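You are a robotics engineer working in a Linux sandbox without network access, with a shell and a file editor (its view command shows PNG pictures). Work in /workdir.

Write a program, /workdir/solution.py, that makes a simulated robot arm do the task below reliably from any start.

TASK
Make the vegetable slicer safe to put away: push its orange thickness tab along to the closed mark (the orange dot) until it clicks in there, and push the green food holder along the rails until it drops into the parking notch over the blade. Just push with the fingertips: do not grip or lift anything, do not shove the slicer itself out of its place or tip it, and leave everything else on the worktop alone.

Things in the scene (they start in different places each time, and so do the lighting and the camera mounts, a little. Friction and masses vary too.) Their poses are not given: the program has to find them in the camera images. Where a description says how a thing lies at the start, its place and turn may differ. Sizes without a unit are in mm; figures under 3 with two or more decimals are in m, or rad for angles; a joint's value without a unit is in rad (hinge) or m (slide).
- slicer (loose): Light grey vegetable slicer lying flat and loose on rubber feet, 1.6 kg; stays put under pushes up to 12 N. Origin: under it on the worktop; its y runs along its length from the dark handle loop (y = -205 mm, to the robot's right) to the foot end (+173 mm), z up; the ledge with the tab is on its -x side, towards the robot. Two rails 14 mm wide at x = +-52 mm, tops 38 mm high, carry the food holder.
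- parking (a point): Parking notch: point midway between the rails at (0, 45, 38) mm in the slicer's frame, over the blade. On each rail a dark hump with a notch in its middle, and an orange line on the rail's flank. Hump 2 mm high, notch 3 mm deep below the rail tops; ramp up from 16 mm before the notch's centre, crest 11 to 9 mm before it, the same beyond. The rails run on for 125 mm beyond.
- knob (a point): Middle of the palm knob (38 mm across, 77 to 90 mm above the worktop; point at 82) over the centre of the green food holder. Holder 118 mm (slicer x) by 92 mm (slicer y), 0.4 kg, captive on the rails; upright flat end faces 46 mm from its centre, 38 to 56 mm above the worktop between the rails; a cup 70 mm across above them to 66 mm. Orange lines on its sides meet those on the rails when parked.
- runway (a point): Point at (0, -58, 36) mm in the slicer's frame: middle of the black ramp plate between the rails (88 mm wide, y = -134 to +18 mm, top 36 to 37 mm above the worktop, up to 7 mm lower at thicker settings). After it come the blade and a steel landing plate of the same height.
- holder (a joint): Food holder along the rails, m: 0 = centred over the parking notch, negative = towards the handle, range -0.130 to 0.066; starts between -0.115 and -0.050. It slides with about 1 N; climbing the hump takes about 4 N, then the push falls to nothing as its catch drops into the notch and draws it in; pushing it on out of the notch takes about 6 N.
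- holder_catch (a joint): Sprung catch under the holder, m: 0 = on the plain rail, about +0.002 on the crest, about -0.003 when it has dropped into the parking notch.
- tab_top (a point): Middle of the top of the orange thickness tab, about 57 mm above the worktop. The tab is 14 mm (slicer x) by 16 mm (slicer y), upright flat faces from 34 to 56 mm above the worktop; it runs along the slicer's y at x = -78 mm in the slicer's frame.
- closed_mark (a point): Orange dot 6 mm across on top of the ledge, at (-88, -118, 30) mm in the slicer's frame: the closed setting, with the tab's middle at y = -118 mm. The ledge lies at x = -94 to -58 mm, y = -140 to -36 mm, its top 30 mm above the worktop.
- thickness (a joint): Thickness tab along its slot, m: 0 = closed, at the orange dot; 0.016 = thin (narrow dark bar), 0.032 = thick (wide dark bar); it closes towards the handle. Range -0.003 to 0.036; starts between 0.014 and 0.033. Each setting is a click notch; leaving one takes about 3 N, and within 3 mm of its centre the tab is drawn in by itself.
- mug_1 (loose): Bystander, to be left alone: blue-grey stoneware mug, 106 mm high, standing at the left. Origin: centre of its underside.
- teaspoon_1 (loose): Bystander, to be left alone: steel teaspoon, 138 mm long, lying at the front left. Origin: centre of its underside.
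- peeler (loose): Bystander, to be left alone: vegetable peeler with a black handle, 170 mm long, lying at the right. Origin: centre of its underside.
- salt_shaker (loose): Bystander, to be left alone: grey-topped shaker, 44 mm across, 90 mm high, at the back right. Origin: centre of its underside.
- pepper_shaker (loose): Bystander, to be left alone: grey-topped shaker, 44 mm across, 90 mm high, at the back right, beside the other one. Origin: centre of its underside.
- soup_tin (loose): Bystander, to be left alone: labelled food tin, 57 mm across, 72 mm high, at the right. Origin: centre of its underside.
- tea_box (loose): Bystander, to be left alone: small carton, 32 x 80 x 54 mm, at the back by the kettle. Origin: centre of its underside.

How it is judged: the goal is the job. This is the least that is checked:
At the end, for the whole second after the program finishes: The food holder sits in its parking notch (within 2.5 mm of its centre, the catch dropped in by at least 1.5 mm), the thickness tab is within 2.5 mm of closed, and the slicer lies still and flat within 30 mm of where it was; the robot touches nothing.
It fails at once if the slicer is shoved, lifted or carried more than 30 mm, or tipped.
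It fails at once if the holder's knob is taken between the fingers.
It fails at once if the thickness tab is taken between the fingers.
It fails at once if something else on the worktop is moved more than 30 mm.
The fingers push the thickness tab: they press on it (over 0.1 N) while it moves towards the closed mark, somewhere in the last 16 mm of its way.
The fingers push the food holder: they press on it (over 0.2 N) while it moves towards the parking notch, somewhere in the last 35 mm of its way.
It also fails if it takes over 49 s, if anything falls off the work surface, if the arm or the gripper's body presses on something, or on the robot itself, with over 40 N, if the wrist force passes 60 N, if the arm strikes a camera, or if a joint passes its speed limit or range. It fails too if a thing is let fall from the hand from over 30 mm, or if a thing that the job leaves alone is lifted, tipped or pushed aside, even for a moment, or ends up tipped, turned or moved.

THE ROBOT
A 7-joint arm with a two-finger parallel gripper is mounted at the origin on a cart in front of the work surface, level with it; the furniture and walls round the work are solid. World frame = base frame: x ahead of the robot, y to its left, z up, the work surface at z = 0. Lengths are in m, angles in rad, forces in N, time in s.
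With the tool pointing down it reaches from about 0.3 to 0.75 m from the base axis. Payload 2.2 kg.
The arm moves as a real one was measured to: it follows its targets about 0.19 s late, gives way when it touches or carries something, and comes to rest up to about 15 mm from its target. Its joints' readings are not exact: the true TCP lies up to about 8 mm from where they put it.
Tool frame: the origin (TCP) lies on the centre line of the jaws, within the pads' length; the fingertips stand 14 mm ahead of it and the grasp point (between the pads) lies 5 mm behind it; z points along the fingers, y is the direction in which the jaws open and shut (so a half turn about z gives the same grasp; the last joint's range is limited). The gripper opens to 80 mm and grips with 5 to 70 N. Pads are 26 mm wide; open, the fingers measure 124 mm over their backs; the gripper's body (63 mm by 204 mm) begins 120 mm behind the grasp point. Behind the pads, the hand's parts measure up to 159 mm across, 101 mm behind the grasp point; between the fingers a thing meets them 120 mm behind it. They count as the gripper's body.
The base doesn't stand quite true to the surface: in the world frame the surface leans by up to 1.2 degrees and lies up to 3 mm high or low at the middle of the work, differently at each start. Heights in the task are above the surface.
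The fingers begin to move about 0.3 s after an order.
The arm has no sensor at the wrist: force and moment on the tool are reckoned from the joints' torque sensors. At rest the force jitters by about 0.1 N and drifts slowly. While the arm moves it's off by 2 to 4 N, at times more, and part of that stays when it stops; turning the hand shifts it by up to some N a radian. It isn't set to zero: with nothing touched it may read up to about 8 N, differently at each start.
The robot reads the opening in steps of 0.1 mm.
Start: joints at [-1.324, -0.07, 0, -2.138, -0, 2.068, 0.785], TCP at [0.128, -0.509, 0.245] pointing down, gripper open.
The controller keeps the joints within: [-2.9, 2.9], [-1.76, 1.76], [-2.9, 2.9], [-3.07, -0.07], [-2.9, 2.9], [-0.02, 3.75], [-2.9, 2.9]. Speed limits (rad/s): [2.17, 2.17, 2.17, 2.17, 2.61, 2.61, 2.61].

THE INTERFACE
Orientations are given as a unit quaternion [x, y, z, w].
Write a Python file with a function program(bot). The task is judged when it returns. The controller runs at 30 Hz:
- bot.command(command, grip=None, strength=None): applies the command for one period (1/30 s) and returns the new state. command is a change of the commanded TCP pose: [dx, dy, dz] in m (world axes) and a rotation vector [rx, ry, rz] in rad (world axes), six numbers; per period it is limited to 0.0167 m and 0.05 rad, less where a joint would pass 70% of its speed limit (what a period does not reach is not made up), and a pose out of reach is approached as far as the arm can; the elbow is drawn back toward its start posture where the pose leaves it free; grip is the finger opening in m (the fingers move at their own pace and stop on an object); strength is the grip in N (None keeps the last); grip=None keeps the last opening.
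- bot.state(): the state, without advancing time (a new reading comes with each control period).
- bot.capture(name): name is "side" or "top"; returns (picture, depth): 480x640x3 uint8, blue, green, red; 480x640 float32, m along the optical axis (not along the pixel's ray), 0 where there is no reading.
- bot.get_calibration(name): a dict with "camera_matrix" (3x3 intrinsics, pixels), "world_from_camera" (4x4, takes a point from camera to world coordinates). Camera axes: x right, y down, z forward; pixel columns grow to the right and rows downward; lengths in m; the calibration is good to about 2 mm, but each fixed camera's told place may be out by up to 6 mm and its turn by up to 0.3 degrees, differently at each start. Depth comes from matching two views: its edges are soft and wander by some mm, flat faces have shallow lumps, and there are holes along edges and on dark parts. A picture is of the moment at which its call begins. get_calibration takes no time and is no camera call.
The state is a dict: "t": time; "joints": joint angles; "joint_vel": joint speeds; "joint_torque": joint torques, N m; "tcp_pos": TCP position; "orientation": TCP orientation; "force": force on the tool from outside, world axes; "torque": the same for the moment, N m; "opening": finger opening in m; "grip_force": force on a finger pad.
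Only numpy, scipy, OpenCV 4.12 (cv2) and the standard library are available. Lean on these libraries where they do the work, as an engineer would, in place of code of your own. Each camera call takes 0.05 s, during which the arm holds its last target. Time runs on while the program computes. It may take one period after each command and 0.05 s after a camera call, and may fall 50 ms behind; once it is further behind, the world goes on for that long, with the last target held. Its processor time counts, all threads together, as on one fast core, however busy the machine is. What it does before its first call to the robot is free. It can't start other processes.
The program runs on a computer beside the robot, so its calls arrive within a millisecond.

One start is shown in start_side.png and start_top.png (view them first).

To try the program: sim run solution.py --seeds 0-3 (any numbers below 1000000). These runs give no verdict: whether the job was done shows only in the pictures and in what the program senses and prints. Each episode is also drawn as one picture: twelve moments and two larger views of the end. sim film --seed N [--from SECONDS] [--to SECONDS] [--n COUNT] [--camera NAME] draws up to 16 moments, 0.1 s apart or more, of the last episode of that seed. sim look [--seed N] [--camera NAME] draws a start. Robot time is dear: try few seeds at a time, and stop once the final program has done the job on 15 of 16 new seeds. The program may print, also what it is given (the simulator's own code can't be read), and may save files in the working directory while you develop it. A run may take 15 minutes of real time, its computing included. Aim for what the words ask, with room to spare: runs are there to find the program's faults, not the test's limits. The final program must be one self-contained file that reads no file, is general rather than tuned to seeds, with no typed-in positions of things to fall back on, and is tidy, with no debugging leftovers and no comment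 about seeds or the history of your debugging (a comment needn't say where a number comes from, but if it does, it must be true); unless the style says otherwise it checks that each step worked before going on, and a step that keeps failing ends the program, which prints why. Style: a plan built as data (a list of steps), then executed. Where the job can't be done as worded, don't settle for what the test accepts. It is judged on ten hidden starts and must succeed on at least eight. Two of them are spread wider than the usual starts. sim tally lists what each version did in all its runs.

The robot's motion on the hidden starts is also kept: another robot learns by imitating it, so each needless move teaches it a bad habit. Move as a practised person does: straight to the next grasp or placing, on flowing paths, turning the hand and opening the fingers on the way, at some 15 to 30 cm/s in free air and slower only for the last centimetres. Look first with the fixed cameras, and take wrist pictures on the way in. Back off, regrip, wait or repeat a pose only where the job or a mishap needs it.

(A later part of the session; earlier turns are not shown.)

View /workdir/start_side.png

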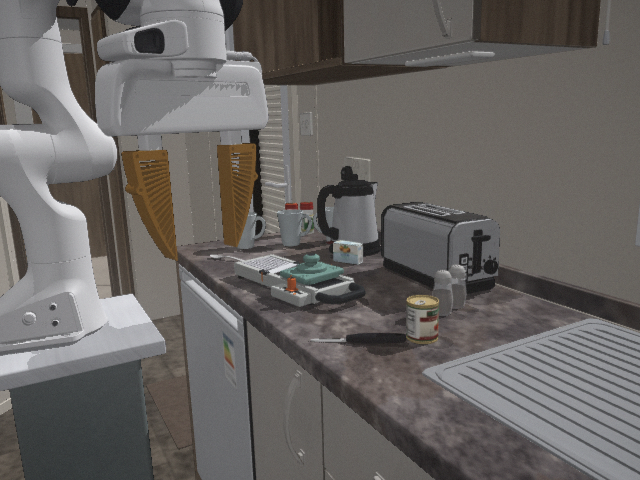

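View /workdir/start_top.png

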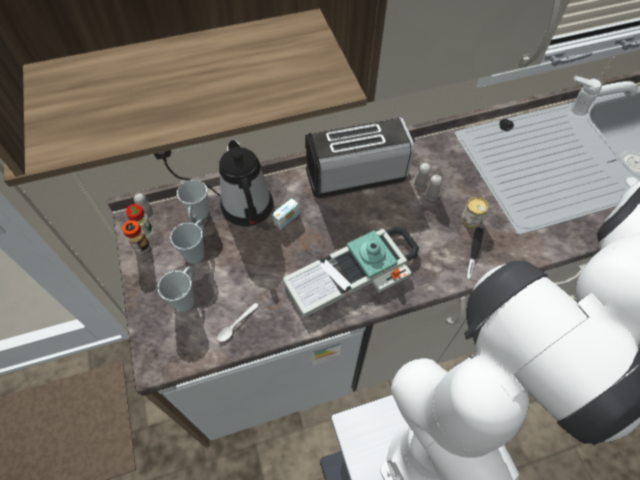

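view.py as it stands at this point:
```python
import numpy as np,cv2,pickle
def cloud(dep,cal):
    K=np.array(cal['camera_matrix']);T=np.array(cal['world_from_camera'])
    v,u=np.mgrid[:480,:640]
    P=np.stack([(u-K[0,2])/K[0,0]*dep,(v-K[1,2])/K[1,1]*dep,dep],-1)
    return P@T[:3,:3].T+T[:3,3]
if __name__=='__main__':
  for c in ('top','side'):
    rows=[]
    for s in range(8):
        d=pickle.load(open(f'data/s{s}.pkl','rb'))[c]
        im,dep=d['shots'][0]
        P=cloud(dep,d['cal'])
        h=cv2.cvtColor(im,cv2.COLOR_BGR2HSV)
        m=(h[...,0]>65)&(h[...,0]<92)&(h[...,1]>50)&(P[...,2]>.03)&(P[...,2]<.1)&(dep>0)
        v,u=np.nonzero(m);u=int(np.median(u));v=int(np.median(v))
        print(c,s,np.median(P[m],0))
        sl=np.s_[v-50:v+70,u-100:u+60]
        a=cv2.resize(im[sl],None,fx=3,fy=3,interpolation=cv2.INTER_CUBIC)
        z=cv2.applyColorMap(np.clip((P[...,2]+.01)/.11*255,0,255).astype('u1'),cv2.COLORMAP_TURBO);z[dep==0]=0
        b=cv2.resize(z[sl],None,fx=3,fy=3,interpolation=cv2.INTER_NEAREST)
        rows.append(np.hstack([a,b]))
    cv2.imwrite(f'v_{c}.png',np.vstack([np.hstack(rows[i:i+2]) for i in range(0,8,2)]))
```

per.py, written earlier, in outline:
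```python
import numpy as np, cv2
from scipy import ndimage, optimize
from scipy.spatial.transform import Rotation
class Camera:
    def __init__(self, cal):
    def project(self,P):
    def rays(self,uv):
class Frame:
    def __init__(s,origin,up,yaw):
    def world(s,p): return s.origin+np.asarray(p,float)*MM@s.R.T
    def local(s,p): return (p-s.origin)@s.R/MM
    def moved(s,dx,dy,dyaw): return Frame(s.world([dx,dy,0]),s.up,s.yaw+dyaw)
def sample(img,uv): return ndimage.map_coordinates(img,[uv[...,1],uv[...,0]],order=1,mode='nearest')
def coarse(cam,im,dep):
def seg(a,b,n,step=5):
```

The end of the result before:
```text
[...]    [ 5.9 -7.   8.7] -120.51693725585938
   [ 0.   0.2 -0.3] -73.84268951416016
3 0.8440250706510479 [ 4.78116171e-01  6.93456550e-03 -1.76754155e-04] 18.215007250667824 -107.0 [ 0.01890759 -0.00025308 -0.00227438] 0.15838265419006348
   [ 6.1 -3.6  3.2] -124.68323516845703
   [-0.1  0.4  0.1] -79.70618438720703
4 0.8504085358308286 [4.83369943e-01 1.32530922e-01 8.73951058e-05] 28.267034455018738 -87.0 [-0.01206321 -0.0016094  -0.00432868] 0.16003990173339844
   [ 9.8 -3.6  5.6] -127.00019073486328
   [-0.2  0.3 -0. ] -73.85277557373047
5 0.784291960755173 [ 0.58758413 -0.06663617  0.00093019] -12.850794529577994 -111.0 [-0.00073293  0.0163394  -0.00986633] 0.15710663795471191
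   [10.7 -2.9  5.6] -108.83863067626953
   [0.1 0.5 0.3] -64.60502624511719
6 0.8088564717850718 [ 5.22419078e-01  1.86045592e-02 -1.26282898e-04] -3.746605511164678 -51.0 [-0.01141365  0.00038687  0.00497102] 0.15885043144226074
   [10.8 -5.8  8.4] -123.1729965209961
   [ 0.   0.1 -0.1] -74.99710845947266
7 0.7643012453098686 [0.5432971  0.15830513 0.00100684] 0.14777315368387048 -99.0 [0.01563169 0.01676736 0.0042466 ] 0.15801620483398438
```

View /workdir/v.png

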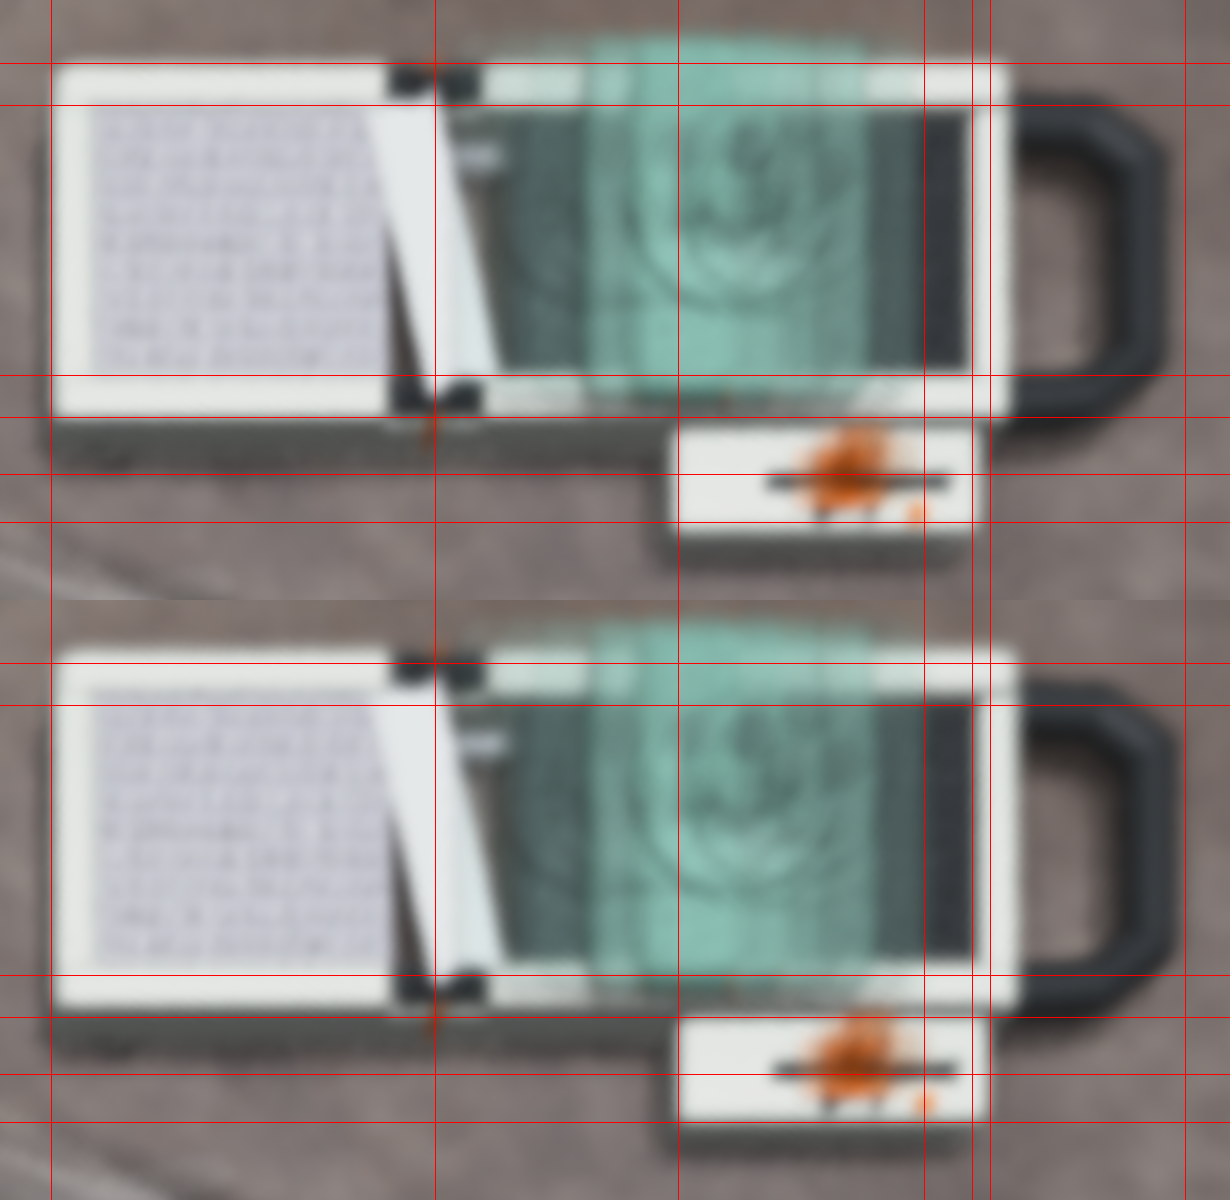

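```bash
cd /workdir; cat > ex_tail.py <<'E'
import pickle
EDG=np.vstack([seg((59,-140,38),(59,25,38),(-1,0)),seg((59,65,38),(59,165,38),(-1,0)),seg((-59,65,38),(-59,165,38),(1,0)),seg((-50,173,38),(50,173,38),(0,-1)),
 seg((-94,-135,30),(-94,-41,30),(1,0),3),seg((-90,-140,30),(-66,-140,30),(0,1),2),seg((-90,-36,30),(-66,-36,30),(0,-1),2)])
def program(bot):
    D=dict(cal={c:bot.get_calibration(c) for c in ('top','side')},shots=[],log=[])
    def snap(): D['shots'].append((bot.state(),bot.capture('top'),bot.capture('side')))
    snap()
    cam=Camera(D['cal']['top']);im,dep=D['shots'][0][1]
    sc,f,q,w=coarse(cam,im,dep)
    g=cv2.GaussianBlur(im.min(2).astype('f4'),(0,0),.7)
    E=EDG[(abs(EDG[:,1]-45-q)>60)|(EDG[:,0]<-60)]
    for r in (8,2.5):
        def cost(p):
            F=f.moved(p[0],p[1],p[2]/150)
            return -np.mean(sample(g,cam.project(F.world(E[:,:3]+r*E[:,3:])))-sample(g,cam.project(F.world(E[:,:3]-r*E[:,3:]))))
        o=optimize.minimize(cost,np.zeros(3),method='Nelder-Mead',options=dict(initial_simplex=np.vstack([np.zeros(3),np.eye(3)*r]),xatol=.05,fatol=.05))
        f=f.moved(o.x[0],o.x[1],o.x[2]/150)
    s=bot.state();C=dict(p=s['tcp_pos'].copy(),R=Rotation.from_quat(s['orientation']))
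    Rg=Rotation.from_matrix(f.R@np.diag([1,-1,-1]))
    def go(p,R,T,hold=15):
        n=int(T*30);p0=C['p'].copy();rv=(R*C['R'].inv()).as_rotvec();l=0
        for i in range(1,n+1+hold):
            u=min(i/n,1);u=u**3*(10-15*u+6*u*u)
            s=bot.command(np.r_[(p-p0)*(u-l),rv*(u-l)],grip=0,strength=20);l=u
            D['log'].append((p0+(p-p0)*u,R.as_quat(),s))
        C['p']=p;C['R']=R;snap()
    go(C['p'].copy(),C['R'],1.2)
    go(f.world([-83,-55,150]),Rg,2.5)
    go(f.world([-83,-55,100]),Rg,.8)
    go(f.world([-83,-105,100]),Rg,1.5)
    go(f.world([-83,-140,125]),Rg,.8)
    go(f.world([0,-140,105]),Rg,1)
    go(f.world([0,-140,135]),Rg,.5)
    go(f.world([0,-10,135]),Rg,2)
    pickle.dump(D,open('data/e_%d.pkl'%round(f.origin[1]*1000),'wb'))
E
cat per.py ex_tail.py > ex.py; sim run ex.py --seeds 4-5; ls data pics
python3 - <<'E'
from view import *
for s in (0,5):
  for c in ('top','side'):
    d=pickle.load(open(f'data/s{s}.pkl','rb'))[c];dep=d['shots'][0][1];P=cloud(dep,d['cal'])[dep>0]
    P=P[(P[:,0]>.42)&(abs(P[:,1])<.35)]
    print(c,[(round(z,2),np.percentile(P[(P[:,2]>z)&(P[:,2]<z+.05),0],.5).round(3)) for z in np.arange(.11,.7,.05)])
E
```

```text
seed 4: ran (16.65 s, 0.15 s of it while the program computed)
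  peaks (forces smoothed over 0.04 s; joint_speed as a share of its limit): {'wrist_N': 1.01, 'joint_speed': 0.42}
seed 5: ran (16.67 s, 0.17 s of it while the program computed)
  peaks (forces smoothed over 0.04 s; joint_speed as a share of its limit): {'wrist_N': 0.86, 'joint_speed': 0.26}
seed 4 drawn, picture: /workdir/pics/film_10_4.png
seed 5 drawn, picture: /workdir/pics/film_10_5.png
2 run
data:
e_-67.pkl
e_133.pkl
s0.pkl
s1.pkl
s2.pkl
s3.pkl
s4.pkl
s5.pkl
s6.pkl
s7.pkl

pics:
film_10_4.png
film_10_5.png
top [(np.float64(0.11), np.float64(0.683)), (np.float64(0.16), np.float64(0.689)), (np.float64(0.21), np.float64(0.716)), (np.float64(0.26), np.float64(0.796)), (np.float64(0.31), np.float64(0.749)), (np.float64(0.36), np.float64(0.704)), (np.float64(0.41), np.float64(0.652)), (np.float64(0.46), np.float64(0.604)), (np.float64(0.51), np.float64(0.598)), (np.float64(0.56), np.float64(0.596)), (np.float64(0.61), np.float64(0.595)), (np.float64(0.66), np.float64(0.597))]
side [(np.float64(0.11), np.float64(0.682)), (np.float64(0.16), np.float64(0.69)), (np.float64(0.21), np.float64(0.79)), (np.float64(0.26), np.float64(0.899)), (np.float64(0.31), np.float64(0.901)), (np.float64(0.36), np.float64(0.902)), (np.float64(0.41), np.float64(0.902)), (np.float64(0.46), np.float64(0.598)), (np.float64(0.51), np.float64(0.596)), (np.float64(0.56), np.float64(0.595)), (np.float64(0.61), np.float64(0.431)), (np.float64(0.66), np.float64(0.54))]
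top [(np.float64(0.11), np.float64(0.686)), (np.float64(0.16), np.float64(0.69)), (np.float64(0.21), np.float64(0.782)), (np.float64(0.26), np.float64(0.783)), (np.float64(0.31), np.float64(0.733)), (np.float64(0.36), np.float64(0.685)), (np.float64(0.41), np.float64(0.635)), (np.float64(0.46), np.float64(0.597)), (np.float64(0.51), np.float64(0.597)), (np.float64(0.56), np.float64(0.596)), (np.float64(0.61), np.float64(0.596)), (np.float64(0.66), np.float64(0.595))]
side [(np.float64(0.11), np.float64(0.682)), (np.float64(0.16), np.float64(0.688)), (np.float64(0.21), np.float64(0.781)), (np.float64(0.26), np.float64(0.902)), (np.float64(0.31), np.float64(0.903)), (np.float64(0.36), np.float64(0.903)), (np.float64(0.41), np.float64(0.902)), (np.float64(0.46), np.float64(0.596)), (np.float64(0.51), np.float64(0.595)), (np.float64(0.56), np.float64(0.501)), (np.float64(0.61), np.float64(0.45)), (np.float64(0.66), np.float64(0.514))]
```

View /workdir/pics/film_10_5.png

```bash
cd /workdir; cat > t2.py <<'E'
from per import *
import pickle
np.set_printoptions(precision=1,suppress=True,linewidth=150)
rows=[]
for n in ('133','-67'):
    D=pickle.load(open(f'data/e_{n}.pkl','rb'))
    for j,c in ((1,'top'),(2,'side')):
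        cam=Camera(D['cal'][c]);r=[]
        for k in (1,2,3,6,8):
            sh=D['shots'][k]
            u,v=cam.project(sh[0]['tcp_pos']).round()
            a=cv2.resize(cv2.getRectSubPix(sh[j][0],(97,97),(u,v)),None,fx=4,fy=4,interpolation=cv2.INTER_CUBIC)
            cv2.circle(a,(194,194),2,(255,0,0));r.append(a)
        rows.append(np.hstack(r))
    if n=='133':
      for p,q,s in D['log'][48::5]:
        print(round(s['t'],2),p*1e3,(s['tcp_pos']-p)*1e3,np.degrees((Rotation.from_quat(s['orientation'])*Rotation.from_quat(q).inv()).as_rotvec()),s['force'])
cv2.imwrite('v.png',np.vstack(rows))
cv2.imwrite('v2.png',cv2.resize(D['shots'][1][2][0][100:290,110:300],None,fx=5,fy=5,interpolation=cv2.INTER_CUBIC))
E
python3 t2.py
```

View /workdir/v.png

View /workdir/v2.png

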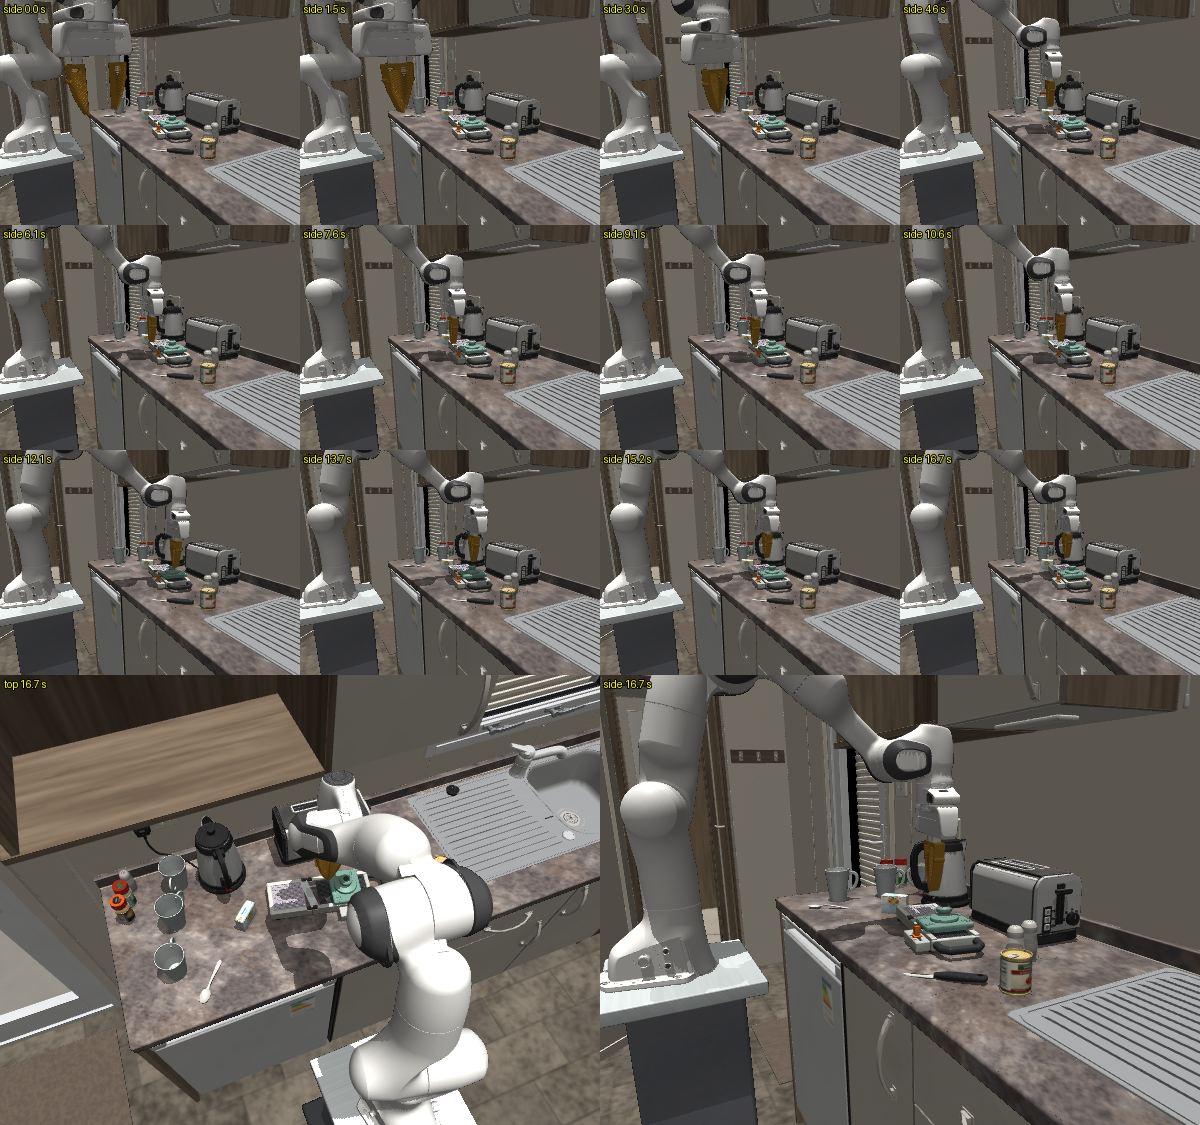

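```text
1.88 [ 128.2 -508.9  243.5] [ 0. -0. -0.] [ 0. -0.  0.] [-5.1 -1.3 -1.2]
2.15 [ 128.4 -508.6  243.4] [-0.2 -0.3  0.1] [  -0.5   -0.4 -104.1] [-5.2 -1.2 -1.2]
2.32 [ 131.4 -503.2  242.5] [-3.1 -5.7  1. ] [  -0.5   -0.4 -104.1] [-5.5 -1.1 -1. ]
2.48 [ 140.4 -487.   239.8] [-10.  -19.8   2. ] [  -0.4   -0.2 -103.7] [-4.5  0.  -0.7]
2.65 [ 157.1 -457.2  234.8] [-17.6 -37.7   1.6] [  -0.1    0.7 -101.1] [-4.6 -1.7 -0.1]
2.82 [ 181.5 -413.6  227.5] [-24.7 -55.2   3.5] [  0.1   1.5 -95.8] [-4.4 -1.4 -0.9]
2.98 [ 212.6 -358.   218.2] [-29.9 -70.5   7. ] [ -0.    2.  -87.9] [-4.9 -3.4 -1.3]
3.15 [ 248.6 -293.6  207.4] [-31.4 -79.3  10.1] [  0.1   2.2 -77.7] [-3.4 -1.5 -1.7]
3.32 [ 287. -225.  196.] [-31.6 -80.9  12. ] [  0.2   2.2 -65.8] [-1.8 -2.1  2.2]
3.48 [ 325.1 -156.8  184.6] [-32.  -76.4  12.8] [  0.   2. -53.] [-0.5 -1.6 -2.6]
3.65 [360.3 -93.9 174. ] [-32.9 -68.4  12.7] [ -0.4   1.5 -40.3] [-0.9 -0.5 -1.7]
3.82 [390.3 -40.5 165.1] [-33.5 -58.7  13.4] [ -0.9   0.8 -28.5] [-0.7 -1.   1.2]
3.98 [413.2   0.5 158.2] [-33.8 -47.   11.1] [ -1.4   0.1 -18.4] [ 1.3 -0.2 -1.1]
4.15 [428.2  27.5 153.7] [-28.3 -30.9   8.7] [ -0.8  -0.1 -10.8] [-2.3 -1.1 -0.8]
4.32 [435.9  41.1 151.4] [-19.9 -15.9   5.7] [-0.1 -0.  -5.6] [ 1.3  0.6 -0.6]
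4.48 [438.   44.9 150.8] [-12.2  -4.4   2. ] [ 0.1  0.3 -2.6] [ 0.2 -1.8 -2.9]
4.65 [438.1  45.  150.8] [-8.1  1.1 -0.4] [ 0.3  0.5 -1.4] [ 0.9 -0.7 -1.1]
4.82 [438.1  45.  150.8] [-7.   0.8 -0.8] [ 0.4  0.6 -1.2] [ 0.8 -1.6 -0.4]
4.98 [438.1  45.  150.8] [-6.7  0.2 -0.5] [ 0.4  0.6 -1. ] [ 0.4 -0.5 -1. ]
5.25 [438.1  45.  150. ] [-6.7  0.4  0.6] [ 0.5  0.6 -0.7] [ 0.3 -0.1 -1.3]
5.42 [438.   45.  140.3] [-6.3  0.4  9.9] [ 0.5  0.6 -0.5] [ 0.3  0.7 -0.7]
5.58 [437.7  45.  121.9] [-3.8  0.6 23.2] [ 0.6  0.4 -0.2] [ 1.2 -0.4 -1.4]
5.75 [437.6  45.  106. ] [-2.4  0.2 23.8] [0.6 0.4 0.2] [-1.1  0.7 -1.5]
5.92 [437.5  45.  100.8] [-3.2 -0.1 10.6] [0.7 0.7 0.3] [ 0.1 -0.5 -1.4]
6.08 [437.5  45.  100.8] [-3.4  0.2  1.1] [0.8 1.  0.3] [ 1.2 -1.2 -2.2]
6.25 [437.5  45.  100.8] [-3.1  0.5 -0.1] [0.9 1.  0.4] [ 1.1 -1.1 -0.1]
6.42 [437.5  45.  100.8] [-2.9  0.8  0.1] [0.8 0.9 0.4] [ 0.3 -2.8  0.5]
6.68 [437.6  44.7 100.8] [-3.   1.1  0.2] [0.8 0.9 0.4] [ 0.4 -2.6  0.5]
6.85 [438.9  42.4 100.8] [-4.1  3.   0.4] [0.8 0.9 0.4] [ 1.2 -2.   0.1]
7.02 [441.7  37.1 100.8] [-6.6  6.1  0.5] [0.8 0.9 0.3] [-0.1 -0.2 -0.6]
7.18 [445.9  29.3 100.7] [-9.8  8.9  0.8] [ 0.7  0.7 -0.1] [ 2.3  0.1 -1.3]
7.35 [450.8  20.2 100.7] [-12.7  10.2   1. ] [ 0.5  0.6 -0.7] [-0.2  1.2 -1.4]
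7.52 [455.4  11.7 100.6] [-13.   10.2   1.4] [ 0.4  0.5 -1.1] [-1.2  0.4 -1.8]
7.68 [458.8   5.2 100.6] [-11.5   8.4   1.3] [ 0.5  0.4 -1.2] [-0.7 -1.5 -1.7]
7.85 [460.7   1.8 100.6] [-9.3  5.4  0.9] [ 0.5  0.4 -1.2] [ 1.1  0.2 -1.2]
8.02 [461.2   0.9 100.6] [-7.2  2.4  0.4] [ 0.5  0.4 -1.3] [ 0.2  0.4 -1.1]
8.18 [461.2   0.9 100.6] [-6.2  1.1  0.1] [ 0.5  0.4 -1.2] [ 0.9  0.3 -2. ]
8.35 [461.2   0.9 100.6] [-6.   1.5  0. ] [ 0.6  0.4 -1.2] [ 0.6  1.1 -1.4]
8.52 [461.2   0.9 100.6] [-6.   1.7  0. ] [ 0.6  0.4 -1.2] [ 0.9  1.1 -1.9]
8.78 [461.8  -0.2 101.5] [-6.6  2.8 -0.8] [ 0.6  0.4 -1.2] [ 0.9  0.5 -1.7]
8.95 [465.8  -7.5 107.4] [-9.6  9.2 -6.1] [ 0.6  0.3 -1.2] [ 0.2 -1.  -0.8]
9.12 [472.2 -19.2 116.8] [-10.4  15.1 -11.4] [ 0.6 -0.3 -1.1] [ 0.2  1.3 -0.4]
9.28 [476.9 -27.9 123.8] [ -7.9  13.9 -10.5] [ 0.6 -0.6 -1.1] [-1.3 -2.3 -3.2]
9.45 [478.  -29.9 125.4] [-3.   7.2 -4.4] [ 0.6 -0.8 -1.1] [ 1.4 -2.   0.7]
9.62 [478.  -29.9 125.4] [-0.9  4.1 -1.4] [ 0.6 -0.8 -1.1] [ 0.7 -2.  -1.2]
9.78 [478.  -29.9 125.4] [-1.1  4.1 -1.3] [ 0.6 -0.7 -1.1] [ 1.4 -1.7 -2.2]
9.95 [478.  -29.9 125.4] [-1.1  4.1 -1.3] [ 0.6 -0.7 -1.1] [ 1.5 -1.6 -1.7]
10.22 [480.6 -28.5 124.7] [-3.7  2.7 -0.6] [ 0.6 -0.7 -1.1] [ 1.4 -1.4 -1.7]
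10.38 [493.3 -21.6 121. ] [-15.1  -4.2   2.9] [ 0.6 -0.7 -1.1] [-0.7 -1.7 -1.8]
10.55 [514.5 -10.2 115. ] [-27.7 -12.6   8.1] [ 0.6 -0.8 -0.7] [ 0.1 -1.  -1.4]
10.72 [535.6   1.2 108.9] [-31.3 -14.2  10.7] [ 0.7 -1.   0.1] [-1.  -2.1 -2.1]
10.88 [548.3   8.  105.2] [-23.   -8.5   8. ] [ 0.9 -1.   0.4] [ 0.5  1.4 -1.1]
11.05 [550.9   9.4 104.5] [-10.1  -1.5   1.8] [ 0.9 -0.9  0.4] [ 1.1 -0.6 -0.8]
11.22 [550.9   9.4 104.5] [-3.6  0.6 -2.1] [ 1.  -0.7  0.4] [-1.  -1.1 -0.3]
11.38 [550.9   9.4 104.5] [-2.1  0.6 -2.2] [ 1.  -0.6  0.4] [-1.1  0.9  0.1]
11.55 [550.9   9.4 104.5] [-1.8  0.7 -1.8] [ 1.  -0.6  0.4] [-0.4  0.  -0.9]
11.82 [551.    9.4 110.8] [-1.9  0.7 -8. ] [ 1.  -0.6  0.4] [ 0.1  0.  -1.2]
11.98 [551.2   9.4 128.2] [ -1.2   0.9 -22.8] [ 1.  -0.4  0.4] [ 0.7 -0.  -2. ]
12.15 [551.3   9.5 134.5] [  1.8   1.  -18. ] [ 1.  -0.3  0.5] [ 0.7  0.1 -1.7]
12.32 [551.3   9.5 134.5] [ 3.3  1.2 -7. ] [ 0.9 -0.5  0.5] [ 0.8 -0.8  0.4]
12.48 [551.3   9.5 134.5] [ 2.9  1.2 -4.7] [ 0.9 -0.5  0.5] [ 0.5  0.4 -2. ]
12.65 [551.3   9.5 134.5] [ 2.6  1.1 -4.9] [ 0.9 -0.5  0.5] [ 0.5  0.8 -1.2]
12.92 [550.9  10.  134.5] [ 2.8  0.5 -4.9] [ 0.9 -0.4  0.5] [ 0.2  0.1 -1.1]
13.08 [549.1  13.5 134.5] [ 4.7 -2.6 -4.9] [ 0.9 -0.4  0.5] [ 0.1  0.  -0.8]
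13.25 [544.9  21.3 134.5] [ 8.6 -7.5 -5. ] [ 0.9 -0.4  0.5] [ 1.6 -1.2 -0.4]
13.42 [538.3  33.5 134.6] [ 14.2 -12.8  -5.3] [ 0.9 -0.3  0.5] [-0.1 -0.2 -1.6]
13.58 [529.9  49.1 134.7] [ 17.8 -17.1  -6.2] [ 0.8 -0.1  0.5] [ 0.7 -0.9 -0.4]
13.75 [520.5  66.7 134.8] [ 18.8 -18.7  -6.2] [0.8 0.2 0.5] [ 0.6 -1.9 -1.8]
13.92 [511.   84.3 134.8] [ 18.  -17.9  -5.7] [0.8 0.5 0.6] [ 2.2 -1.3 -1. ]
14.08 [502.6  99.9 134.9] [ 15.7 -15.6  -5. ] [0.7 0.8 0.6] [ 0.9 -1.9 -0.5]
14.25 [496.1 112.1 135. ] [ 12.4 -12.   -4.5] [0.6 1.  0.6] [ 1.1 -0.6 -2.2]
14.42 [491.9 119.9 135. ] [ 8.7 -7.8 -4.1] [0.5 1.1 0.6] [ 1.9 -0.2 -2.1]
14.58 [490.  123.4 135. ] [ 5.3 -3.7 -3.7] [0.4 1.2 0.6] [ 0.5 -1.5 -0.3]
14.75 [489.7 124.  135. ] [ 3.  -0.9 -3.5] [0.4 1.2 0.6] [ 0.9 -1.8 -1.7]
14.92 [489.7 124.  135. ] [ 2.1 -0.1 -3.5] [0.4 1.2 0.6] [ 1.  -1.5 -0.9]
15.08 [489.7 124.  135. ] [ 2.   0.1 -3.5] [0.4 1.2 0.6] [ 1.1 -2.7 -1.2]
15.25 [489.7 124.  135. ] [ 1.9  0.3 -3.5] [0.4 1.2 0.6] [ 1.5 -2.3 -1.8]
```

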